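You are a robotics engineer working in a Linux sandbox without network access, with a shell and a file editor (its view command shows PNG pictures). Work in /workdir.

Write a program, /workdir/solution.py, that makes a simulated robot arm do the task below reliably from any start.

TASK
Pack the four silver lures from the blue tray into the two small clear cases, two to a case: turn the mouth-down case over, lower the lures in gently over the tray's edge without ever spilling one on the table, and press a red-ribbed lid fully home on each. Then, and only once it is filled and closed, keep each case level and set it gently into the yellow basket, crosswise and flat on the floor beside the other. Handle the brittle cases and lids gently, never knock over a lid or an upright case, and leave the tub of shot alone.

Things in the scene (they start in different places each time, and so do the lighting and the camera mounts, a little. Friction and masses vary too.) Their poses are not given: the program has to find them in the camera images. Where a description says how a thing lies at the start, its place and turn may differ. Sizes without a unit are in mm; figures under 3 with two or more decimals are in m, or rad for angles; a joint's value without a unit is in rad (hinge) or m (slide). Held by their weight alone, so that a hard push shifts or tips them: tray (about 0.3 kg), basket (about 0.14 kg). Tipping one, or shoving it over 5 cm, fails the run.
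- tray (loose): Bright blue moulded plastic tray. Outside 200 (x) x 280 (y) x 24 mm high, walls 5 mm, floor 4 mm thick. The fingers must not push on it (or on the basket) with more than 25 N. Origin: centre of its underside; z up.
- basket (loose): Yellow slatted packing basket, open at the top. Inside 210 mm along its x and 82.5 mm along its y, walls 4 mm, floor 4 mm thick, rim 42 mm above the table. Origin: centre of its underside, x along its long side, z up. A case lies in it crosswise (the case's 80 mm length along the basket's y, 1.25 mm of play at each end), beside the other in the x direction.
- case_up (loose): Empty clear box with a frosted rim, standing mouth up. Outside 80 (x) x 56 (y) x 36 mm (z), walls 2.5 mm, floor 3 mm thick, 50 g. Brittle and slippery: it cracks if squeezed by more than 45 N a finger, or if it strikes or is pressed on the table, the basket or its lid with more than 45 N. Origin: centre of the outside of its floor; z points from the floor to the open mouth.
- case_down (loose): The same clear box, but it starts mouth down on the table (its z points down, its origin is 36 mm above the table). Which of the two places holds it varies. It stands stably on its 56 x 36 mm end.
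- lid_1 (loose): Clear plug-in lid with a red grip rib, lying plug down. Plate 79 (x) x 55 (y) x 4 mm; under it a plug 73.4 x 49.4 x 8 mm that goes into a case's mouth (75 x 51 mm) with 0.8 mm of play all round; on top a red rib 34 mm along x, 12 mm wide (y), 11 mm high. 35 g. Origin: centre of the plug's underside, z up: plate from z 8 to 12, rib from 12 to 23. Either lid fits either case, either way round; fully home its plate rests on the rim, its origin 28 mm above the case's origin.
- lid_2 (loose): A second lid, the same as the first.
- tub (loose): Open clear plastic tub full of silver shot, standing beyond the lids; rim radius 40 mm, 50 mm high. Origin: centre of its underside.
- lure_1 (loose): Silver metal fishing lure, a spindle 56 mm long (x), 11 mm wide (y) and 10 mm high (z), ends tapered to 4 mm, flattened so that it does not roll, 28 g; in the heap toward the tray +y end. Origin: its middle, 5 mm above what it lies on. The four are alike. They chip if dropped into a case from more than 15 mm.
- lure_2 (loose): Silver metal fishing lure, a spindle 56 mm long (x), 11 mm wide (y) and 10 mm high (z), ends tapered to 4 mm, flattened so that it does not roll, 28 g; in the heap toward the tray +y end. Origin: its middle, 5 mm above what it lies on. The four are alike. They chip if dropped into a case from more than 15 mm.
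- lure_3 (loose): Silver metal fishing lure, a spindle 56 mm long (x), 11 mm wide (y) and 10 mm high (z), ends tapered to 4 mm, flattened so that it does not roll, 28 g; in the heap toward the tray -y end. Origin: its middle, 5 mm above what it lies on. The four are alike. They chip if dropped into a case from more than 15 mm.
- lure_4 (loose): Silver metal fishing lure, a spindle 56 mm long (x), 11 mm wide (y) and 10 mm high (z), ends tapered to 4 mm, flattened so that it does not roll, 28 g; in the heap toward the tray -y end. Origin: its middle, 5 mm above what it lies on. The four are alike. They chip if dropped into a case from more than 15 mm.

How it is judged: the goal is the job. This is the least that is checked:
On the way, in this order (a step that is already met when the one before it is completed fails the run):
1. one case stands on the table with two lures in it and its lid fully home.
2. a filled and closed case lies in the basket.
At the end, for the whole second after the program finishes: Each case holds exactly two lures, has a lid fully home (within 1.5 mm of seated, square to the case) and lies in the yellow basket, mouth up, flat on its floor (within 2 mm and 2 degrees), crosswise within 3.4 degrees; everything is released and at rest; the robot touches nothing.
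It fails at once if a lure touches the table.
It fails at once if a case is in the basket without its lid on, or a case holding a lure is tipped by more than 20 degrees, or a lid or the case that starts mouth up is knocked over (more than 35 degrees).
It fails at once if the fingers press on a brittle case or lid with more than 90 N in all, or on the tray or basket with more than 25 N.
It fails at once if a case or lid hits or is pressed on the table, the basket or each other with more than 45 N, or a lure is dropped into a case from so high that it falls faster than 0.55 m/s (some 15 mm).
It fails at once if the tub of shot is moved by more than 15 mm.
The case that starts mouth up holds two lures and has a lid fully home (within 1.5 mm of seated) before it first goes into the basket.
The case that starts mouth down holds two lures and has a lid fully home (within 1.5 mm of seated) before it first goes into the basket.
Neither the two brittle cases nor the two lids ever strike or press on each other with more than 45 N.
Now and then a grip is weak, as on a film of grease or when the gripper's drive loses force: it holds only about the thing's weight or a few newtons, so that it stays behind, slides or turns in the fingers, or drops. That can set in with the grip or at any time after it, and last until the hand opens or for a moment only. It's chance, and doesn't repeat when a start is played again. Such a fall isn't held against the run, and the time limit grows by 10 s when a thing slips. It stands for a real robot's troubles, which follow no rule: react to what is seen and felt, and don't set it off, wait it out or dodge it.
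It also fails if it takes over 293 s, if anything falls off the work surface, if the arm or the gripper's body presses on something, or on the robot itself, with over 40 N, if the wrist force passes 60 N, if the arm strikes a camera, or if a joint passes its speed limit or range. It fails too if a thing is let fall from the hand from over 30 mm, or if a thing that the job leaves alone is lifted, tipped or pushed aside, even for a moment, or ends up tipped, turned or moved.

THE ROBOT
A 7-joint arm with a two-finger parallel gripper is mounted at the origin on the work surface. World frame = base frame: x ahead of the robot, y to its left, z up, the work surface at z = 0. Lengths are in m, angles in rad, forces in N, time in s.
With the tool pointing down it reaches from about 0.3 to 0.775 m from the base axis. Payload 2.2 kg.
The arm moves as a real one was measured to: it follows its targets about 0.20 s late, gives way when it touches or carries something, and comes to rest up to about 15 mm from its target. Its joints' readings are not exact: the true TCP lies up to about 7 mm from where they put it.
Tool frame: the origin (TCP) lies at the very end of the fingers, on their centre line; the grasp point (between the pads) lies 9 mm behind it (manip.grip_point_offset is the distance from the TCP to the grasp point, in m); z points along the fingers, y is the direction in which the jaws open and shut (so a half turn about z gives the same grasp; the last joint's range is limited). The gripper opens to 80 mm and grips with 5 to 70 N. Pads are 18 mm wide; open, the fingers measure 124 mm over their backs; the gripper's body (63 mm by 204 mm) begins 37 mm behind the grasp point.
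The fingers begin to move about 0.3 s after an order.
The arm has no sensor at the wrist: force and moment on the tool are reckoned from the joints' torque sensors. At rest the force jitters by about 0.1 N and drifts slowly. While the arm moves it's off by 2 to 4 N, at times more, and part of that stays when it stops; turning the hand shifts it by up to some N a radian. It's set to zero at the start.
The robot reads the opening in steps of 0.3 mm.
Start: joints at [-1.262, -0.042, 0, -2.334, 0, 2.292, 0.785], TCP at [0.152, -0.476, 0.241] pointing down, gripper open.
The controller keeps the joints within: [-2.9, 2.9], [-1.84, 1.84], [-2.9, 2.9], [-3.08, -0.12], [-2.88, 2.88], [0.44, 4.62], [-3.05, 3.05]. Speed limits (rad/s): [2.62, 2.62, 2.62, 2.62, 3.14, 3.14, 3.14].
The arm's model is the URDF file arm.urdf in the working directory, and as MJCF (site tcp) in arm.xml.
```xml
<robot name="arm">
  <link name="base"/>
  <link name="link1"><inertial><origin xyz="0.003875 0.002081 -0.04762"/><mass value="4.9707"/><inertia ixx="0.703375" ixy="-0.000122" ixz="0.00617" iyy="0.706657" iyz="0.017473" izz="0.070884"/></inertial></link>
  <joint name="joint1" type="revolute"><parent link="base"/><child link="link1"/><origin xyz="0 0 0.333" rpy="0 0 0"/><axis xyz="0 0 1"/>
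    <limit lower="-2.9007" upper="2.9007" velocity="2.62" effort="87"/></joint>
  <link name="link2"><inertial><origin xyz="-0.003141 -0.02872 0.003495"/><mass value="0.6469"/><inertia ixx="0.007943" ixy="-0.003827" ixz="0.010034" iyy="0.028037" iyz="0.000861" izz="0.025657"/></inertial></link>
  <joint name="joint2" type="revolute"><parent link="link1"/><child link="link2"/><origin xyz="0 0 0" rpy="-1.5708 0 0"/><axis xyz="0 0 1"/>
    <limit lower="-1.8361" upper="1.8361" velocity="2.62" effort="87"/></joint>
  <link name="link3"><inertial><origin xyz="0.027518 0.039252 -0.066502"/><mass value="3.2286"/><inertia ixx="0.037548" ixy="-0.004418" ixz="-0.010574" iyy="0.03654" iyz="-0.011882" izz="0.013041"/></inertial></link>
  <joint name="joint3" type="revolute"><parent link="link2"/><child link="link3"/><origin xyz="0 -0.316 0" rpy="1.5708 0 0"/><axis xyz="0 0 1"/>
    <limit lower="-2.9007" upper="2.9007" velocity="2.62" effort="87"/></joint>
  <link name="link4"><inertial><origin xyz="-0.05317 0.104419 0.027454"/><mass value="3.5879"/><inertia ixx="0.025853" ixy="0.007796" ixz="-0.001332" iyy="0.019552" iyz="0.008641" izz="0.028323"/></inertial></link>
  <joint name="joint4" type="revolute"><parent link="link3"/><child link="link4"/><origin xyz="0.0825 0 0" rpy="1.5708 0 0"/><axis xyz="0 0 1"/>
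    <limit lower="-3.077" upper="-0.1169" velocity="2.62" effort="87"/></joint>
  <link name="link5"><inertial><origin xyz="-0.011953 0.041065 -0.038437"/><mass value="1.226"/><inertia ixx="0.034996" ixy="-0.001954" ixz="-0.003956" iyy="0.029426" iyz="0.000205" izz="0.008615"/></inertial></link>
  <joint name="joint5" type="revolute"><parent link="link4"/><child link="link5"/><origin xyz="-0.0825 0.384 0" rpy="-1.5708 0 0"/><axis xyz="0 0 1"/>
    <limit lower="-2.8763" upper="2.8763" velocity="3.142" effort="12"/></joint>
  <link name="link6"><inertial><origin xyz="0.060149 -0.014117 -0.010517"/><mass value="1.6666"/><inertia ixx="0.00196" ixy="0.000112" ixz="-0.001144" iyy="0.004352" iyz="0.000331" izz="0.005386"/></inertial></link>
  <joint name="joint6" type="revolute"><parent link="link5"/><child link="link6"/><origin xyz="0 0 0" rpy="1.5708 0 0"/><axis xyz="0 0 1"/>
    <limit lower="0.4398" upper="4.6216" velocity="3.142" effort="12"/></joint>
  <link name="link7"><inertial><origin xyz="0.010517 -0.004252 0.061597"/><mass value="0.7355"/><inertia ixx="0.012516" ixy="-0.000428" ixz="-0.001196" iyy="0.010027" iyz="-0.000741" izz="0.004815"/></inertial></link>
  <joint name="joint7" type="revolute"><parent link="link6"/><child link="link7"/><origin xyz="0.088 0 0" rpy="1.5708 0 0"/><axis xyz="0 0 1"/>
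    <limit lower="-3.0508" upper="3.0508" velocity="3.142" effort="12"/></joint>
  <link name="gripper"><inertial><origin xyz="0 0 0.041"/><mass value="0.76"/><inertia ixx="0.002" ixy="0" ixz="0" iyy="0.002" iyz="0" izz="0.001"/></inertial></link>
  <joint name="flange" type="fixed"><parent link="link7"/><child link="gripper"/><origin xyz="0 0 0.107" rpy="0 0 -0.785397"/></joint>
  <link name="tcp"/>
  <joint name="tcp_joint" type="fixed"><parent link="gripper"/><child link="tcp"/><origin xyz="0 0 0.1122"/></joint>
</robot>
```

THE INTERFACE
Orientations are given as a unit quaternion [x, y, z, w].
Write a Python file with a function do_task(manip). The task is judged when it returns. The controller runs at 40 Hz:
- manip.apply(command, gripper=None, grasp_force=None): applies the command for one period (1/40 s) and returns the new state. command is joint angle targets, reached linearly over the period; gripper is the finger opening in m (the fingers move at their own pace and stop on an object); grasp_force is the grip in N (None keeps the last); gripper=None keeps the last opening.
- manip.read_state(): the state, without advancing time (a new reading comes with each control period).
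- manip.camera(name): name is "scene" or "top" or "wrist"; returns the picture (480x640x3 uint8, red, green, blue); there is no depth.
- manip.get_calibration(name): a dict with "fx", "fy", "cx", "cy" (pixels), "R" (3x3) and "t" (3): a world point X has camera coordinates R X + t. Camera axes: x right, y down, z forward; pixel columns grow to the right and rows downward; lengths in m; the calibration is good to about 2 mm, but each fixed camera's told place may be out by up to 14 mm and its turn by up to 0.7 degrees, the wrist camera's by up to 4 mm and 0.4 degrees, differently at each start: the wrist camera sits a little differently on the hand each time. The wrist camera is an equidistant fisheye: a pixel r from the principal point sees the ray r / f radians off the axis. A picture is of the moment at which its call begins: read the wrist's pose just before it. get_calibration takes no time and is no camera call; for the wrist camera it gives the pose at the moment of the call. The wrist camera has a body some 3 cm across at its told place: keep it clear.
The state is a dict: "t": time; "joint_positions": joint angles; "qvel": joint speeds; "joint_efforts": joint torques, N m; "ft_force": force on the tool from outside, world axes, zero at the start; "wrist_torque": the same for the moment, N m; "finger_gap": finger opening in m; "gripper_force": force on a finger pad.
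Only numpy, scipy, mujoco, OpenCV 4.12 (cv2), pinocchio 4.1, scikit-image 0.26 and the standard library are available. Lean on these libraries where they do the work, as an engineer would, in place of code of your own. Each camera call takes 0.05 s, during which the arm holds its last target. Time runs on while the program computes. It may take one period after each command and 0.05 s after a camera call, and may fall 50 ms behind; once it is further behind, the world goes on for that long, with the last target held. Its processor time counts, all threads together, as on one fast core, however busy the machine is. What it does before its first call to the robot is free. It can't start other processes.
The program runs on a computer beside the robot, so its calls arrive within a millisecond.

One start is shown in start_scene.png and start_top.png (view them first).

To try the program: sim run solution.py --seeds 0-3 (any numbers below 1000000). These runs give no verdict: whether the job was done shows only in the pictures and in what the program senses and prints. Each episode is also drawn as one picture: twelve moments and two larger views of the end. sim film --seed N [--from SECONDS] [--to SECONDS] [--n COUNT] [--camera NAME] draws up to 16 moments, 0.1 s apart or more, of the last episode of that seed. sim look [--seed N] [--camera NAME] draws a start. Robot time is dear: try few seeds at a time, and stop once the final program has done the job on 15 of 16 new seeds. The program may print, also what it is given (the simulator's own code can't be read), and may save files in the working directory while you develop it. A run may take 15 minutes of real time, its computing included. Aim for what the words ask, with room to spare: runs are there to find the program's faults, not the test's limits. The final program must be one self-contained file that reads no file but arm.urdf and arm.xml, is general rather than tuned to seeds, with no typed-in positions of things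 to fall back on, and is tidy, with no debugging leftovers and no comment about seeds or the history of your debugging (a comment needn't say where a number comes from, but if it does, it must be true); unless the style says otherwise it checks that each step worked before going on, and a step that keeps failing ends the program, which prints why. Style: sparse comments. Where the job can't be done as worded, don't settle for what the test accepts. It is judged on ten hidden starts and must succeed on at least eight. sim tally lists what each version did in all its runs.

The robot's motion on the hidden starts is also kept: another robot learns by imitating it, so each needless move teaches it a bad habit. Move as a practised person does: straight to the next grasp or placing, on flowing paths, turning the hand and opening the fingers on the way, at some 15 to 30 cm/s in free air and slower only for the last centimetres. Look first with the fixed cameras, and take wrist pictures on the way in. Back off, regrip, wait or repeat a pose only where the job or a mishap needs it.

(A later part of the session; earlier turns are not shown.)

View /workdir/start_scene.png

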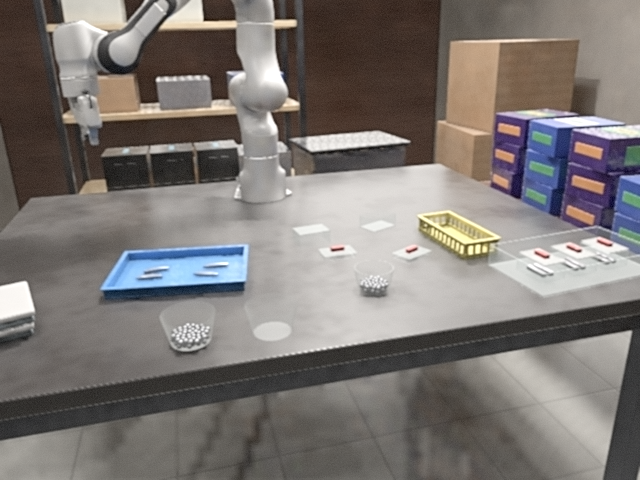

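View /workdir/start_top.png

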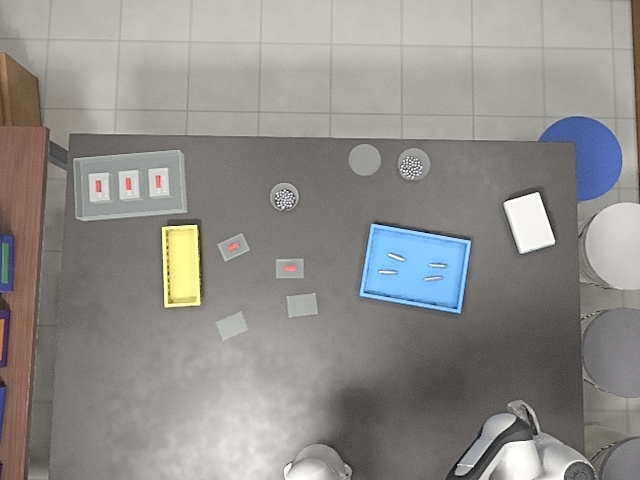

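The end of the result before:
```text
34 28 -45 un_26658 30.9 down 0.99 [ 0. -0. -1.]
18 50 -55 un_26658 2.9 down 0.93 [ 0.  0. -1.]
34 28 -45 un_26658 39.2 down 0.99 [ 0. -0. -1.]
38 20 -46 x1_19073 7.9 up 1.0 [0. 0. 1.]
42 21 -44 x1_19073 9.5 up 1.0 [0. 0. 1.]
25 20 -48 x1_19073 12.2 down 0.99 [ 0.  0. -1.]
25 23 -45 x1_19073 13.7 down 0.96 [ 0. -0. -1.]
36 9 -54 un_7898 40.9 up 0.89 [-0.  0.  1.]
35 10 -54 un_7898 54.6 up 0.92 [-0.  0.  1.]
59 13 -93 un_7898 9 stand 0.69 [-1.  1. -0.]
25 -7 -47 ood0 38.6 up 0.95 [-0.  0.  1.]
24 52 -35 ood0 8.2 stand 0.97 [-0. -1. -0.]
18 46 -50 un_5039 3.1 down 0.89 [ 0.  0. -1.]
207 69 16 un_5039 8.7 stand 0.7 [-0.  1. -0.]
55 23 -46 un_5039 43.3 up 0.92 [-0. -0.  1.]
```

```bash
cd /workdir; wc -l solution.py; sed -n 1,700p solution.py
```

```bash
cd /workdir; cat dev/run.py dev/inj.py dev/ed.py; sim tally | tail -30
```

```text
1404 solution.py
"""Packs four lures into two clear cases, closes them and sets them in the basket."""
from collections import deque
from copy import copy
from dataclasses import dataclass
from itertools import product

import cv2
import numpy as np
import pinocchio as pin

cv2.setNumThreads(1)
MM = 1e-3
DT = 1 / 40
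EX, EY, EZ = np.eye(3)


class Mishap(Exception):
    """A step went wrong and may be tried again."""


class Failure(Exception):
    """The job cannot go on."""


def wrap(angle, period=2 * np.pi):
    return (angle + period / 2) % period - period / 2


def turn(yaw, pitch=0.0):
    return pin.rpy.rpyToMatrix(0.0, float(pitch), float(yaw))


def along(yaw):
    return np.array([np.cos(yaw), np.sin(yaw), 0.0])


def above(height):
    return np.array([0, 0, height, 0, 0])


@dataclass
class Pose:
    p: np.ndarray
    R: np.ndarray

    def __matmul__(self, other):
        if isinstance(other, Pose):
            return Pose(self.p + self.R @ other.p, self.R @ other.R)
        return other @ self.R.T + self.p

    @property
    def inverse(self):
        return Pose(-self.R.T @ self.p, self.R.T)

    @property
    def yaw(self):
        return np.arctan2(-self.R[0, 1], self.R[1, 1])


def hand_pose(goal):
    """(x, y, z, yaw, lean): the camera faces `yaw`; a positive lean tips the wrist to its side."""
    return Pose(goal[:3], turn(goal[3], goal[4]) * [1, -1, -1])


def hand_goal(pose):
    yaw = np.arctan2(pose.R[0, 1], -pose.R[1, 1])
    return np.r_[pose.p, yaw, np.arctan2(-pose.R[:, 2] @ along(yaw), -pose.R[2, 2])]


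# ------------------------------------------------------------------ arm

@dataclass
class Stroke:
    """One smooth displacement of (x, y, z, yaw, lean). Overlapping strokes add up to a path."""
    delta: np.ndarray
    start: float
    span: float
    ramp: float

    @property
    def end(self):
        return self.start + self.span

    def share(self, t):
        t = min(max(t - self.start, 0.0), self.span)
        edge = min(t, self.span - t)
        if edge < self.ramp:
            s = (edge - self.ramp / np.pi * np.sin(np.pi * edge / self.ramp)) / 2
        else:
            s = edge - self.ramp / 2
        s /= self.span - self.ramp
        return s if t < self.span / 2 else 1 - s

    def time_to(self, share):
        times = np.linspace(0, self.span, 41)
        return np.interp(share, [self.share(self.start + t) for t in times], times)


class Arm:
    """Follows the strokes, making up for the lag, sag and dry friction of the soft joints."""
    JOINT_K = np.array([40, 30, 50, 25, 35, 25, 10.0])
    JOINT_D = np.array([5.3, 8, 6.2, 6, 3.6, 2.4, 1.25])
    FLANGE_K = np.array([400, 400, 400, 15, 15, 15.0])
    FLANGE_D = np.array([37, 37, 37, 2, 2, 2.0])
    FRICTION = np.array([0.72, 0.88, 0.64, 0.88, 0.9, 0.58, 0.41])
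    ARMATURE = np.array([0.186, 0.12, 0.113, 0.0824, 0.0737, 0.0347, 0.0344])
    LOW = np.array([-2.9, -1.84, -2.9, -3.08, -2.88, 0.44, -3.05]) + 0.03
    HIGH = np.array([2.9, 1.84, 2.9, -0.12, 2.88, 4.62, 3.05]) - 0.03
    TOP_SPEED = np.array([2.62, 2.62, 2.62, 2.62, 3.14, 3.14, 3.14])
    USUAL_OFFSET = np.radians([0, 0.15, 0.05, -0.13, 1.4, -0.4, 0])
    SAG = 2.0
    DELAY = 0.068

    def __init__(self, manip):
        self.manip = manip
        self.model = pin.buildModelFromUrdf("arm.urdf")
        self.data = self.model.createData()
        self.tcp, self.flange = self.model.getFrameId("tcp"), self.model.getFrameId("gripper")
        self.state = manip.read_state()
        self.offset, self.servo_offset = self.USUAL_OFFSET.copy(), self.USUAL_OFFSET.copy()
        self.q = self.joints
        self.speed = np.zeros(7)
        self.past = deque([(self.now, self.q, self.speed)], maxlen=8)
        self.integral = np.zeros(7)
        self.base = hand_goal(self.frame())
        self.strokes = []
        self.clock = self.now
        self.opening, self.squeeze = 0.08, 20.0
        self.lag = np.zeros(3)

    @property
    def now(self):
        return self.state["t"]

    @property
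    def gap(self):
        return self.state["finger_gap"]

    @property
    def joints(self):
        return self.state["joint_positions"] + self.offset

    @property
    def goal(self):
        return self.base + sum(s.delta for s in self.strokes)

    @property
    def end(self):
        return max([self.clock] + [s.end for s in self.strokes])

    def frame(self, q=None):
        pin.framesForwardKinematics(self.model, self.data, self.joints if q is None else q)
        placement = self.data.oMf[self.tcp]
        return Pose(placement.translation.copy(), placement.rotation.copy())

    def jacobian(self, q, frame):
        return pin.computeFrameJacobian(self.model, self.data, q, frame, pin.LOCAL_WORLD_ALIGNED)

    def solve(self, pose, q, relax):
        target = hand_pose(pose)
        drift = -relax * q * (np.arange(7) == 2)
        for _ in range(3):
            hand, J = self.frame(q), self.jacobian(q, self.tcp)
            error = np.r_[target.p - hand.p, pin.log3(target.R @ hand.R.T)] - J @ drift
            q = q + drift + J.T @ np.linalg.solve(J @ J.T + 1e-5 * np.eye(6), error)
            drift = np.zeros(7)
        return np.clip(q, self.LOW, self.HIGH)

    def reference(self, t):
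        return self.base + sum(s.delta * s.share(t) for s in self.strokes)

    def rehearse(self, start, delta, q=None):
        """The least time in which the joints could make this move, and where they would end."""
        path = [self.solve(start, self.q if q is None else q, 0)]
        for share in np.linspace(0, 1, 17)[1:]:
            path.append(self.solve(start + share * delta, path[-1], np.linalg.norm(delta[:2]) / 6))
        if np.linalg.norm(self.frame(path[-1]).p - (start + delta)[:3]) > 0.002:
            return np.inf, path[-1]
        return 16 * np.max(abs(np.diff(path, axis=0)) / self.TOP_SPEED), path[-1]

    def add(self, delta, start=None, speed=0.26, spin=1.2, span=0.0, ramp=0.4):
        delta = np.r_[delta, np.zeros(5 - len(delta))]
        cruise = max(np.linalg.norm(delta[:3]) / speed, np.linalg.norm(delta[3:]) / spin)
        if cruise > 0.3 and delta[[0, 1, 3, 4]].any():
            cruise = max(cruise, self.rehearse(self.goal, delta)[0] / 0.6)
            if cruise > 8:
                raise Failure("the next place is out of reach")
        ramp = min(ramp, max(0.2, np.sqrt(cruise * ramp)))
        span = max(span, cruise + ramp, 2 * ramp)
        start = self.clock if start is None else max(start, self.clock)
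        self.strokes.append(Stroke(delta, start, span, max(ramp, min(span - cruise, span / 2))))
        return self.strokes[-1]

    def halt(self, coast=0.0):
        """Drops the rest of the path, braking over `coast` seconds."""
        here = self.reference(self.clock)
        velocity = (here - self.reference(self.clock - DT)) / DT
        self.base, self.strokes = here, []
        if coast:
            self.base = here - velocity * coast / 2
            self.strokes = [Stroke(velocity * coast, self.clock - coast, 2 * coast, coast)]

    def grip(self, opening, squeeze=None):
        self.opening, self.squeeze = opening, squeeze or self.squeeze

    def tick(self):
        self.state = self.manip.read_state()
        stalled = max(0.0, self.now - self.clock - 0.13)
        for s in self.strokes:
            s.start += stalled
        self.clock = t = self.now + DT
        pose, after = self.reference(t), self.reference(t + DT)
        before = self.reference(t - DT)
        relax = min(0.03, 3 * np.linalg.norm(after[:2] - pose[:2]))
        self.q = q = self.solve(pose, self.q, relax)
        ahead, behind = self.solve(after, q, relax), self.solve(before, q, -relax)
        self.speed = (ahead - behind) / (2 * DT)
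        accel = (ahead + behind - 2 * q) / DT ** 2
        self.past.append((t, q, self.speed))
        times, qs, speeds = map(np.array, zip(*self.past))
        due = np.interp(self.now - self.DELAY, times, np.arange(len(times)))
        weights = np.maximum(0, 1 - abs(np.arange(len(times)) - due))
        self.servo_offset += np.clip(0.15 * (self.offset - self.servo_offset), -0.001, 0.001)
        actual = self.state["joint_positions"] + self.servo_offset
        error = weights @ qs - actual
        slip = weights @ speeds - self.state["qvel"]
        self.lag = self.frame(weights @ qs).p - self.frame(actual).p

        J = self.jacobian(q, self.flange)
        K = np.diag(self.JOINT_K) + J.T * self.FLANGE_K @ J
        D = np.diag(self.JOINT_D) + J.T * self.FLANGE_D @ J
        inertia = pin.crba(self.model, self.data, q) + np.diag(self.ARMATURE)
        heading = np.clip(self.speed / 0.004 + error / 0.0004, -1, 1)
        self.integral += DT * (2.0 * K @ np.clip(error, -0.003, 0.003)
                               + 0.3 * self.FRICTION * np.clip(error / 0.0003, -1, 1))
        self.integral = np.clip(self.integral, -0.5, 0.5)
        torque = (inertia @ accel + D @ (self.speed + 0.3 * slip) + self.SAG * J[2]
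                  + 0.85 * self.FRICTION * heading + self.integral)
        command = q - self.servo_offset + 0.7 * error + np.linalg.solve(K, torque)
        self.state = self.manip.apply(np.clip(command, self.LOW, self.HIGH),
                                      gripper=self.opening, grasp_force=self.squeeze)
        for s in [s for s in self.strokes if s.end < t - DT]:
            self.base = self.base + s.delta
        self.strokes = [s for s in self.strokes if s.end >= t - DT]


# ------------------------------------------------------------------ edge models

CLEAR, RED, YELLOW, GREY, BLUE = range(5)


def edge(a, b, faces, channel, step=4.0):
    """Sample points of one edge (mm). `faces` point into the faces that brighten `channel`."""
    a, b = np.array(a, float), np.array(b, float)
    length = np.linalg.norm(b - a)
    n = max(2, round(length / step))
    inset = min(0.25, 2.5 / length)
    faces = [*faces, np.zeros(3)][:2]
    return [np.r_[(a + (b - a) * s) * MM, (b - a) / length, *faces, channel]
            for s in np.linspace(inset, 1 - inset, n)]


def loop(hx, hy, z, channel, inward=0, upward=0, step=4.0, end_step=None):
    rows = []
    for s in (1, -1):
        rows += edge((s * hx, -hy, z), (s * hx, hy, z), [-s * inward * EX, upward * EZ], channel, end_step or step)
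        rows += edge((-hx, s * hy, z), (hx, s * hy, z), [-s * inward * EY, upward * EZ], channel, step)
    return rows


def posts(hx, hy, z0, z1, channel, step=4.0):
    return [row for sx, sy in product((1, -1), repeat=2)
            for row in edge((sx * hx, sy * hy, z0), (sx * hx, sy * hy, z1),
                            [-sx * EX, -sy * EY], channel, step)]


def finger_edges(gap):
    rows, y = [], gap / MM / 2
    for s in (1, -1):
        rows += edge((8.6, s * (y + 1), -3.55), (8.6, s * (y + 10), -3.55), [EZ], GREY, 0.7)
        rows += edge((8.6, s * (y + 9.05), -3.55), (8.6, s * (y + 9.05), -21), [s * EY], GREY, 1.2)
    return np.array(rows)


def raised(model, z):
    return model + z * (np.arange(model.shape[1]) == 2)


# Outlines as they appear in the pictures. A case's origin is the middle of its box.
CASE_BODY = np.array(loop(40, 28.1, -18, CLEAR, 1, 1) + posts(39.9, 28.1, -18, 18, CLEAR))
CASE = np.r_[CASE_BODY, loop(39.85, 28.05, 18, CLEAR, 0, -1, 2.7)]
LID = np.array(loop(39.6, 27.65, 12, CLEAR, 1, 0, 3) + loop(16.5, 5.55, 22, RED, 1, -1, 2, 0.6)
               + loop(16.5, 5.55, 13.3, RED, 1, 1, 2, 0.6))
PLUG = np.array(loop(36.7, 24.5, -0.5, CLEAR, 0, 1) + loop(36.7, 24.5, 8.3, CLEAR, 0, -1))
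BASKET = np.array(loop(112.65, 49.3, 42, YELLOW, 1, 0, 6) + loop(105.1, 41, 42, GREY, -1, 0, 6))
TRAY = np.array(loop(104.7, 144.8, 24, BLUE, 1, 0, 8))
LID_HOME = 10 * MM
CLOSED = np.r_[CASE_BODY, raised(LID, LID_HOME)]

# How far a fit may stray from its guess: x, y, z and the turns about them.
UPRIGHT = np.array([0.02, 0.02, 0.002, 1e-4, 1e-4, 0.3])
TUMBLED = np.array([0.02, 0.02, 0.02, 0.3, 0.3, 0.3])
GRIPPED = np.array([0.002, 0.001, 0.0002, 0.001, 0.002, 0.005])
SLIPPED = np.array([0.02, 0.0001, 0.02, 0.002, 0.3, 0.003])


class View:
    """One picture with the camera's pose; finds things by fitting their edges."""

    def __init__(self, image, calibration, camera=None, hand=None, gap=0.0):
        self.image, self.hand, self.gap = image, hand, gap
        self.fisheye = camera is not None
        self.camera = camera or Pose(np.array(calibration["t"]), np.array(calibration["R"])).inverse
        self.focal = np.array([calibration["fx"], calibration["fy"]])
        self.centre = np.array([calibration["cx"], calibration["cy"]])
        self.channels, self.slopes = {}, {}
        self.covariance = self.readings = self.confusing = None

    def from_hand(self):
        view = copy(self)
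        view.camera, view.hand = self.hand.inverse @ self.camera, Pose(np.zeros(3), np.eye(3))
        return view

    def channel(self, kind):
        if kind not in self.channels:
            r, g, b = cv2.split(self.image.astype(np.float32))
            if kind == CLEAR:
                plane = (g + b) / 2 + 3 * np.clip(cv2.blur(g - r, (3, 3)), -10, 10)
            else:
                plane = {RED: lambda: r - g, YELLOW: lambda: g - b, GREY: lambda: g,
                         BLUE: lambda: b - r}[kind]()
            self.channels[kind] = cv2.GaussianBlur(plane, (5, 5), 0.8)
        return self.channels[kind]

    def project(self, points):
        c = (points - self.camera.p) @ self.camera.R
        if self.fisheye:
            radius = np.hypot(c[..., :1], c[..., 1:2]) + 1e-12
            return self.centre + self.focal * c[..., :2] / radius * np.arctan2(radius, c[..., 2:])
        return self.centre + self.focal * c[..., :2] / c[..., 2:]

    def sample(self, plane, pixels, border=cv2.BORDER_REPLICATE):
        return cv2.remap(plane, pixels.astype(np.float32), None, cv2.INTER_LINEAR, borderMode=border)

    def visible(self, points):
        pixels = self.project(points)
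        seen = np.all((pixels > 6) & (pixels < [633, 473]), axis=-1)
        if self.hand is None:
            return seen
        eye = (self.hand.inverse @ self.camera.p) / MM
        rays = (self.hand.inverse @ points) / MM - eye + 1e-9
        y = self.gap / MM / 2
        boxes = [((-33, -104, -120), (33, 104, -45))]
        for s in (1, -1):
            boxes += [((-10, s * (y - 0.3), -23), (10, s * (y + 16), -2)),
                      ((-12, s * (y + 2), -50), (12, s * (y + 27), -22))]
        for a, b in boxes:
            ta, tb = (a - eye) / rays, (b - eye) / rays
            enter, leave = np.minimum(ta, tb).max(-1), np.maximum(ta, tb).min(-1)
            seen &= ~((enter < leave) & (enter < 1))
        return seen

    def outline(self, model, pose):
        """The model's visible points, their pixels and their normals toward the bright side."""
        points = pose @ model[:, :3]
        pixels = self.project(points)
        tangent, *faces = (self.project(points + MM * model[:, i:i + 3] @ pose.R.T) - pixels
                           for i in (3, 6, 9))
< truncated lines 370-409 >
...         nudges = [*np.eye(3), *(np.cross(axis, points - pose.p) for axis in np.eye(3))]
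            J = np.stack([np.sum((self.project(points + 1e-5 * n) - pixels) * normals, axis=1)
                          for n in nudges], axis=1) / 1e-5
            x = np.zeros(6)
            prior = 4 / spread ** 2
            for scale in (reach, reach / 2, max(0.7, reach / 4)):
                w = trust / (1 + ((offset - J @ x) / scale) ** 2) ** 2
                x = np.linalg.solve(J.T * w @ J + np.diag(prior), J.T @ (w * offset) - prior * moved)
            moved += x
            pose = Pose(pose.p + x[:3], pin.exp3(x[3:]) @ pose.R)
            self.covariance = np.linalg.inv(J.T * w @ J + np.diag(prior))
            share = np.mean(trust * (abs(offset - J @ x) < 1.5))
        return pose, share

    def search(self, model, poses, radius):
        """Slides each pose sideways by up to `radius`; returns them with scores, best first."""
        slopes, found = self.slopes, []
        for pose in poses:
            rows, pixels, normals = (a[::2] for a in self.outline(model, pose))
            if len(rows) < 6:
                continue
            centre = self.project(pose.p)
            scale = np.stack([self.project(pose.p + MM * e) - centre for e in (EX, EY)], axis=1) / MM
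            r = int(min(40, radius * np.linalg.norm(scale, axis=0).max() / 2 + 1))
            score = np.zeros((2 * r + 1, 2 * r + 1), np.float32)
            for kind, (u, v), (nx, ny) in zip(rows[:, 12].astype(int), np.rint(pixels / 2).astype(int) + 40,
                                              normals.astype(np.float32)):
                if kind not in slopes:
                    small = cv2.copyMakeBorder(cv2.pyrDown(self.channel(kind)), 40, 41, 40, 41,
                                               cv2.BORDER_REPLICATE)
                    gx, gy = (cv2.Sobel(small, -1, i, 1 - i) / 4 for i in (1, 0))
                    norm = cv2.magnitude(gx, gy) + 8
                    slopes[kind] = gx / norm, gy / norm
                window = np.s_[v - r:v + r + 1, u - r:u + r + 1]
                match = nx * slopes[kind][0][window] + ny * slopes[kind][1][window]
                score += match * abs(match)
            far = np.linspace(-1, 1, 2 * r + 1, dtype=np.float32) ** 2
            _, best, _, where = cv2.minMaxLoc(score * (1 - 0.05 * (far + far[:, None])))
            shift = np.linalg.lstsq(scale, 2.0 * (np.array(where) - r), rcond=None)[0]
            found.append((best / len(rows), Pose(pose.p + np.r_[shift, 0], pose.R)))
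        return sorted(found, key=lambda f: -f[0])

    def find(self, model, poses, radius, spread=UPRIGHT):
        found = self.search(model, poses, radius)
        return self.refine(model, found[0][1], spread) if found else (poses[0], 0.0)

    def plan(self, centre, half, z, resolution):
        """The picture redrawn on the horizontal plane at height z, with each cell's position."""
        x, y = (np.arange(c - h, c + h, resolution, dtype=np.float32)
                for c, h in zip(centre, np.broadcast_to(half, 2)))
        grid = np.stack([*np.meshgrid(x, y), np.full((len(y), len(x)), z, np.float32)], axis=-1)
        return self.sample(self.image, self.project(grid), cv2.BORDER_CONSTANT).astype(np.float32), grid


# ------------------------------------------------------------------ things on the table

@dataclass(eq=False)
class Thing:
    name: str
    pose: Pose
    low: tuple
    high: tuple
    model: np.ndarray = None
    seen: bool = False
    lost: bool = False
    lures: int = 0
    packed: bool = False

    def points(self, n=2):
        return np.array(list(product(*np.linspace(self.low, self.high, n).T))) * MM

    @property
    def clearance(self):
        return (self.pose @ self.points())[:, 2].min()


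def make(name, x, y, yaw):
    z, low, high, model = {
        "tray": (0, (-105, -145, 0), (105, 145, 24), TRAY),
        "basket": (0, (-113, -50, 0), (113, 50, 42), BASKET),
        "case": (18, (-40, -28, -18), (40, 28, 18), CASE),
        "lid": (0, (-40, -28, 0), (40, 28, 23), LID),
        "lure": (9, (-28, -6, -5), (28, 6, 5), None)}[name]
    return Thing(name, Pose(np.array([x, y, z * MM]), turn(yaw)), low, high, model)


def blobs(mask, grid):
    """Each blob's x, y, heading of its long axis, length and width."""
    cell = float(grid[0, 1, 0] - grid[0, 0, 0])
    found = []
    for contour in cv2.findContours(mask.astype(np.uint8), cv2.RETR_EXTERNAL, cv2.CHAIN_APPROX_NONE)[0]:
        m = cv2.moments(contour)
        if m["m00"] < 8:
            continue
        _, (w, h), angle = cv2.minAreaRect(contour)
        yaw = np.radians(angle + 90 * (h > w))
        if max(w, h) > 2.5 * min(w, h):
            yaw = np.arctan2(2 * m["mu11"], m["mu20"] - m["mu02"]) / 2
        axes = turn(yaw)[:2, :2]
        spots = contour[:, 0] @ axes
        centre = grid[0, 0, :2] + cell * axes @ (spots.max(0) + spots.min(0)) / 2
        found.append((*centre, yaw, *(cell * (np.ptp(spots, axis=0) + 1))))
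    return found


def covers(thing, grid, margin):
    local = (thing.pose.inverse @ grid)[..., :2]
    return np.all(abs(local) < np.array(thing.high[:2]) * MM + margin, axis=-1)


def lures_on_tray(view, tray, centre, half, resolution):
    picture, grid = view.plan(centre, half, 9 * MM, resolution)
    r, _, b = cv2.split(picture)
    blue, floor = (b - r) / (b + r + 1), covers(tray, grid, -0.012)
    if not floor.any():
        return []
    mask = floor & (blue < 0.62 * np.median(blue[floor]))
    return [make("lure", *blob[:3]) for blob in blobs(mask, grid)
            if 0.04 < blob[3] < 0.066 and 0.005 < blob[4] < 0.018]


def lures_anywhere(view, centre, half, z, enough):
    """Lure-sized streaks that stand out from whatever lies around them, clearest first."""
    picture, grid = view.plan(centre, half + 0.04, z, MM)
    detail = picture - cv2.medianBlur(picture.astype(np.uint8), 35)
    odd = np.clip(np.linalg.norm(cv2.blur(detail, (2, 2), anchor=(0, 0)), axis=2) / 45, 0, 1)
    odd = cv2.morphologyEx(odd, cv2.MORPH_CLOSE, np.ones((3, 3)))
    x, y = np.meshgrid(*[np.arange(-40, 41)] * 2)
    yaws, scores = np.radians(range(0, 180, 6)), []
    for yaw in yaws:
        u, v = x * np.cos(yaw) + y * np.sin(yaw), y * np.cos(yaw) - x * np.sin(yaw)
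        body = (abs(u) < 28) & (abs(v) < 5.5 - 3.5 * (u / 28) ** 2)
        flanks = (abs(u) < 28) & (abs(abs(v) - 10) < 2.5)
        ends = (abs(abs(u) - 35) < 5) & (abs(v) < 4)
        kernel = body / body.sum() - 0.7 * flanks / flanks.sum() - 0.7 * ends / ends.sum()
        scores.append(cv2.filter2D(odd, -1, kernel.astype(np.float32)))
    best, found = np.max(scores, axis=0), []
    peaks = (best == cv2.dilate(best, np.ones((15, 15)))) & (best > enough)
    for i, j in np.argwhere(peaks[40:-40, 40:-40]) + 40:
        lure = make("lure", *grid[i, j, :2], yaws[np.argmax([s[i, j] for s in scores])])
        lure.pose.p[2] = z
        spine = lure.pose @ np.outer(np.linspace(-0.015, 0.015, 7), EX)
        red, green, blue = view.sample(view.image, view.project(spine[None]))[0].mean(axis=0)
        if view.visible(spine).all() and abs(red - green) < 25 and abs(blue - red) < 45:
            found.append((best[i, j], lure))
    note("streaks", [(round(float(s), 2), (t.pose.p / MM).round()) for s, t in found])
    return [lure for _, lure in sorted(found, key=lambda f: -f[0])]


def survey(top):
    """Finds everything in the top camera's picture."""
    def expect(things, count, name):
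        if len(things) != count:
            raise Failure(f"saw {len(things)} of {name} in the top picture instead of {count}")
        return things

    def in_reach(blob):
        return np.hypot(*blob[:2]) < 0.82

    picture, grid = top.plan((0.54, 0), (0.32, 0.65), 0.022, 2 * MM)
    r, g, b = cv2.split(picture)
    tray, = expect([make("tray", x, y, yaw + np.pi / 2) for x, y, yaw, length, width in blobs(b - r > 40, grid)
                    if abs(length - 0.29) < 0.03 and abs(width - 0.21) < 0.03], 1, "the tray")
    basket, = expect([make("basket", x, y, yaw) for x, y, yaw, length, width in blobs(g - b > 35, grid)
                      if abs(length - 0.23) < 0.03 and abs(width - 0.1) < 0.03], 1, "the basket")
    lids = expect([make("lid", *blob[:3]) for blob in blobs(r - g > 35, grid)
                   if in_reach(blob) and 0.024 < blob[3] < 0.046 and blob[4] < 0.025], 2, "the lids")
    free = np.ones(g.shape, bool)
    for thing in (tray, basket, *lids):
        thing.pose = top.find(thing.model, [thing.pose], 0.01)[0]
        thing.pose.p[2] = 0
        free &= ~covers(thing, grid, 0.008)
    tint = cv2.GaussianBlur(g - r, (0, 0), 1.5)
    clear = free & (tint > np.median(tint[free]) + 4)
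    clear = cv2.morphologyEx(clear.astype(np.uint8), cv2.MORPH_OPEN, np.ones((3, 3))) > 0
    shapes = sorted((abs(blob[3] - 0.083) + abs(blob[4] - 0.059), blob) for blob in blobs(clear, grid)
                    if in_reach(blob))
    cases = expect([make("case", *blob[:3]) for misfit, blob in shapes[:2] if misfit < 0.022], 2, "the cases")
    for case in cases:
        free &= ~covers(case, grid, 0.012)
    speckled = cv2.blur(abs(g - cv2.blur(g, (5, 5))), (9, 9)) > 14
    clutter = [Thing("clutter", Pose(np.array([x, y, 0]), turn(yaw)),
                     (-length / MM / 2, -width / MM / 2, 0), (length / MM / 2, width / MM / 2, 58))
               for x, y, yaw, length, width in
               blobs(free & (clear | (cv2.dilate((free & speckled).astype(np.uint8), np.ones((9, 9))) > 0)), grid)
               if width > 0.04 and length < 0.35]
    lures = expect(lures_on_tray(top, tray, tray.pose.p[:2], 0.18, MM), 4, "the lures")
    return tray, basket, lids, cases, lures, clutter


def open_side(view, pose):
    """`pose`, turned so that the case's mouth is where the picture shows it. Across the edge
    between a wall and the open mouth there is one layer of plastic less; at the floor there is not."""
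    if (pose.inverse @ view.camera.p)[2] < 0:
        pose = Pose(pose.p, pose.R @ turn(0, np.pi))
    eye = (pose.inverse @ view.camera.p) / MM
    end = 40 * np.sign(eye[0])
    spots = np.array([[(x, y, z) for y in range(-16, 17, 2) for x, z in places] for places in (
        [(end, 18 - d) for d in (9, 12, 15, 18)], [(end * (1 - d / 40), 18) for d in (3, 4, 5, 6)],
        [(end * (1 + d / 40), -18 - d) for d in (3, 4, 5, 6)])])
    wall, face, outside = np.median(view.sample(view.channel(CLEAR), view.project(pose @ (spots * MM))), axis=1)
    note("mouth", eye, round(wall), round(face), round(outside))
    return pose if wall - face > 0.15 * abs(wall - outside) else Pose(pose.p, pose.R @ turn(0, np.pi))


def mouth_down(scene, lids, cases):
    """The case whose floor shows higher from the side; the lids' ribs line the two cameras up."""
    def shifts(points, plane, reach):
        offsets = np.stack(np.meshgrid(*[np.arange(-reach, reach + 1)] * 2), axis=-1).reshape(-1, 2)
        return offsets, scene.sample(plane, scene.project(points) + offsets[:, None]).mean(axis=1)

    ribs = np.concatenate([lid.pose @ (np.linspace((-14, 0, 19), (14, 0, 19), 5) * MM) for lid in lids])
    offsets, redness = shifts(ribs, scene.channel(RED), 20)
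    scene.centre = scene.centre + offsets[np.argmax(redness)]
    plate = np.array(loop(40, 28, 0, CLEAR, 1, 0, 6))

    def contrast(case, z):
        rows, pixels, normals = scene.outline(raised(plate, z), case.pose)
        return max(np.mean(np.tanh(scene.steps(rows, pixels + shift, normals, 0) / 8))
                   for shift in product(range(-2, 3), repeat=2))

    return max(cases, key=lambda case: contrast(case, 18 * MM) - contrast(case, -18 * MM))


# ------------------------------------------------------------------ wrist camera

class Eye:
    """The wrist camera. Its mount is measured on the finger pads; the joints' zero errors
    are estimated from the height and tilt at which things that stand on the table appear."""

    def __init__(self, manip, arm):
        self.manip, self.arm = manip, arm
        self.calibration = manip.get_calibration("wrist")
        told = Pose(np.array(self.calibration["t"]), np.array(self.calibration["R"])).inverse
        self.mount = arm.frame(np.array(arm.state["joint_positions"])).inverse @ told
        self.covariance = np.diag(np.radians([0.01, 0.15, 0.15, 0.15, 0.5, 0.5, 0.01, 0.2, 0.2, 0.2]) ** 2)
        for _ in range(3):
            view = self.picture().from_hand()
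            tool, view.hand = view.hand, None
            fingers, share = view.find(finger_edges(arm.gap), [tool], 0.008,
                                       np.array([0.005, 0.005, 0.005, 0.002, 0.002, 0.005]))
            if share > 0.6:
                self.mount = fingers.inverse @ self.mount
                return
        raise Failure("the wrist camera does not show the finger pads")

    def picture(self):
        self.arm.state = self.manip.read_state()
        hand = self.arm.frame()
        view = View(self.manip.camera("wrist"), self.calibration, hand @ self.mount, hand, self.arm.gap)
        view.readings = self.arm.state["joint_positions"]
        return view

    def learn(self, view, model, pose, height):
        """One Kalman update from a thing that stands level at `height`; returns its pose."""
        free, share = view.refine(model, pose, TUMBLED, (4, 3, 2))
        tilt = pin.log3(free.R @ pose.R.T)[:2]
        J = self.arm.jacobian(view.readings + self.arm.offset, self.arm.tcp)
        spin = np.c_[J[3:], view.hand.R]
        shift = np.c_[J[:3], np.zeros((3, 3))] + np.cross(spin.T, free.p - view.hand.p).T
        H = np.r_[shift[2:], spin[:2]]
        miss = np.r_[height - free.p[2], -tilt]
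        S = H @ self.covariance @ H.T + view.covariance[2:5, 2:5] + np.diag([0.0006, 0.003, 0.003]) ** 2
        if share < 0.7 or miss @ np.linalg.solve(S, miss) > 25:
            return pose
        gain = self.covariance @ H.T @ np.linalg.inv(S)
        x = gain @ miss
        self.covariance -= gain @ H @ self.covariance
        self.arm.offset = self.arm.offset + x[:7]
        self.mount = Pose(np.zeros(3), pin.exp3(x[7:])) @ self.mount
        view.hand = self.arm.frame(view.readings + self.arm.offset)
        view.camera = view.hand @ self.mount
        level = turn((spin @ x)[2]) @ pose.R
        return view.refine(model, Pose(np.r_[(free.p + shift @ x)[:2], height], level), UPRIGHT, (3, 2))[0]


# ------------------------------------------------------------------ the job

def hand_points(gap, camera):
    """Points on the underside of the fingers, the gripper's body and the camera (tool frame)."""
    y = gap / MM / 2
    fingers = product((-9, 9), (-y - 16, -y, y, y + 16), (0, -20))
    body = product((-32, 0, 32), np.linspace(-102, 102, 11), (-46, -80))
    ball = camera + 0.02 * np.r_[np.eye(3), -np.eye(3), [[0.7, 0, 0.7]]]
    return np.r_[np.array([*fingers, *body]) * MM, ball]


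class Job:
    CELL = 0.004
    SLOTS = (0.038, -0.047)
    MOST_JAMS = 4

    def __init__(self, manip):
```

```text
import sys,os,traceback; sys.path.insert(0,'/workdir/dev')
exec(open('/workdir/solution.py').read())
from rec import Rec
np.set_printoptions(precision=1,suppress=True,linewidth=180)
_do=do_task; G={}
def note(*a):
    m=G['m']; t=m.read_state()['t']
    if isinstance(a[-1],np.ndarray) and a[-1].ndim==2:
        k,name,s,p,g,v,model=a
        if p is None: return
        m.notes.append((t,k,name,s,len(m.pics)-1,v.outline(model,p)[1]))
        if not (k=='slid' and np.abs(p.p-g.p).max()<.001) and not (k=='spot' and s>.85 and (name=='tray' or t<3 or np.abs(p.p-g.p).max()<.001)) and not (k=='hold' and s>.55 and np.abs(p.p-g.p).max()<.001): print('%.1f'%t,k,name,'%.2f'%s,'d',(p.p-g.p)*1e3,np.degrees(pin.log3(p.R@g.R.T)),'p',p.p*1e3)
    elif not (a[0]=='lure' and a[1] and min(np.abs(x).max() for x in a[1])<6): print('%.1f'%t,*[np.round(x*1e3,1) if isinstance(x,float) or (a[0]=='plan') and not isinstance(x,str) else x for x in a])
_init=Job.__init__
def init(s,m): G['j']=s; _init(s,m)
Job.__init__=init
_tick=Arm.tick
def tick(s):
    if s.now>150: raise Failure('dev cap')
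    _tick(s); G['m'].log[-1].update(lag=s.lag,ref=s.reference(s.clock),pos=s.frame().p,squeeze=s.squeeze,held=bool(G['j'].held))
Arm.tick=tick
def do_task(m):
    G['m']=m=Rec(m)
    try: _do(m)
    finally:
        print('offsets',np.degrees(G['j'].arm.offset).round(2).tolist()); m.save('run')
exec(open('/workdir/dev/run.py').read())
PLAN=eval(open('/workdir/dev/inj.txt').read())   # (kind, condition) in order
_apply=Rec.apply; S=dict(until=-1,held=None,t0=0)
def apply(s,q,gripper=None,grasp_force=None):
    j=G['j']; a=j.arm; h=getattr(j,'held',None)
    if h is not S['held']: S['held'],S['t0']=h,a.now
    if h and PLAN and a.now>S['until']:
        kind='closed' if h.model is CLOSED else h.name; p=a.frame().p; dt=a.now-S['t0']
        dcase=min(np.linalg.norm((c.pose.p-p)[:2]) for c in j.cases); out=not covers(j.tray,p,-.04); db=np.linalg.norm((j.basket.pose.p-p)[:2])
        if kind==PLAN[0][0] and eval(PLAN[0][1]): print('%.1f INJECT'%a.now,PLAN.pop(0)); S['until']=a.now+.15; S['g']=a.gap+.004
    return _apply(s,q,S['g'] if a.now<S['until'] else gripper,grasp_force)
Rec.apply=apply
S=[open('/workdir/solution.py').read()]
def rep(x,y):
    assert S[0].count(x)==1,(S[0].count(x),x)
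    S[0]=S[0].replace(x,y)
def between(a,b,y):
    i=S[0].index(a); j=S[0].index(b,i); S[0]=S[0][:i]+y+S[0][j:]
def save(): open('/workdir/solution.py','w').write(S[0])
version 1, dev/grab.py: 12 runs, on seeds 0-11; peak wrist force 0 N, highest fall 0 mm, largest shift of a thing to be left alone 0 mm
version 2, dev/ex1.py: 2 runs, on seeds 0; peak wrist force 1 N, highest fall 0 mm, largest shift of a thing to be left alone 0 mm
version 3, dev/ex2.py: 1 runs, on seeds 1; peak wrist force 2 N, highest fall 0 mm, largest shift of a thing to be left alone 0 mm
version 4, dev/ex3.py: 1 runs, on seeds 0; peak wrist force 8 N, highest fall 0 mm, largest shift of a thing to be left alone 0 mm
version 5, dev/run.py: 3 runs, on seeds 0; peak wrist force 10 N, highest fall 2 mm, largest shift of a thing to be left alone 0 mm
version 6, dev/run.py: 3 runs, on seeds 1-3; peak wrist force 10 N, highest fall 2 mm, largest shift of a thing to be left alone 0 mm
version 7, dev/run.py: 1 runs, on seeds 1; peak wrist force 9 N, highest fall 2 mm, largest shift of a thing to be left alone 0 mm
version 8, dev/run.py: 4 runs, on seeds 1-4; peak wrist force 42 N, highest fall 7 mm, largest shift of a thing to be left alone 0 mm
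version 9, dev/run.py: 4 runs, on seeds 2,5-7; peak wrist force 10 N, highest fall 2 mm, largest shift of a thing to be left alone 0 mm
version 10, dev/inj.py: 1 runs, on seeds 5; peak wrist force 19 N, highest fall 48 mm, largest shift of a thing to be left alone 0 mm
The program as it stands hasn't run.
```

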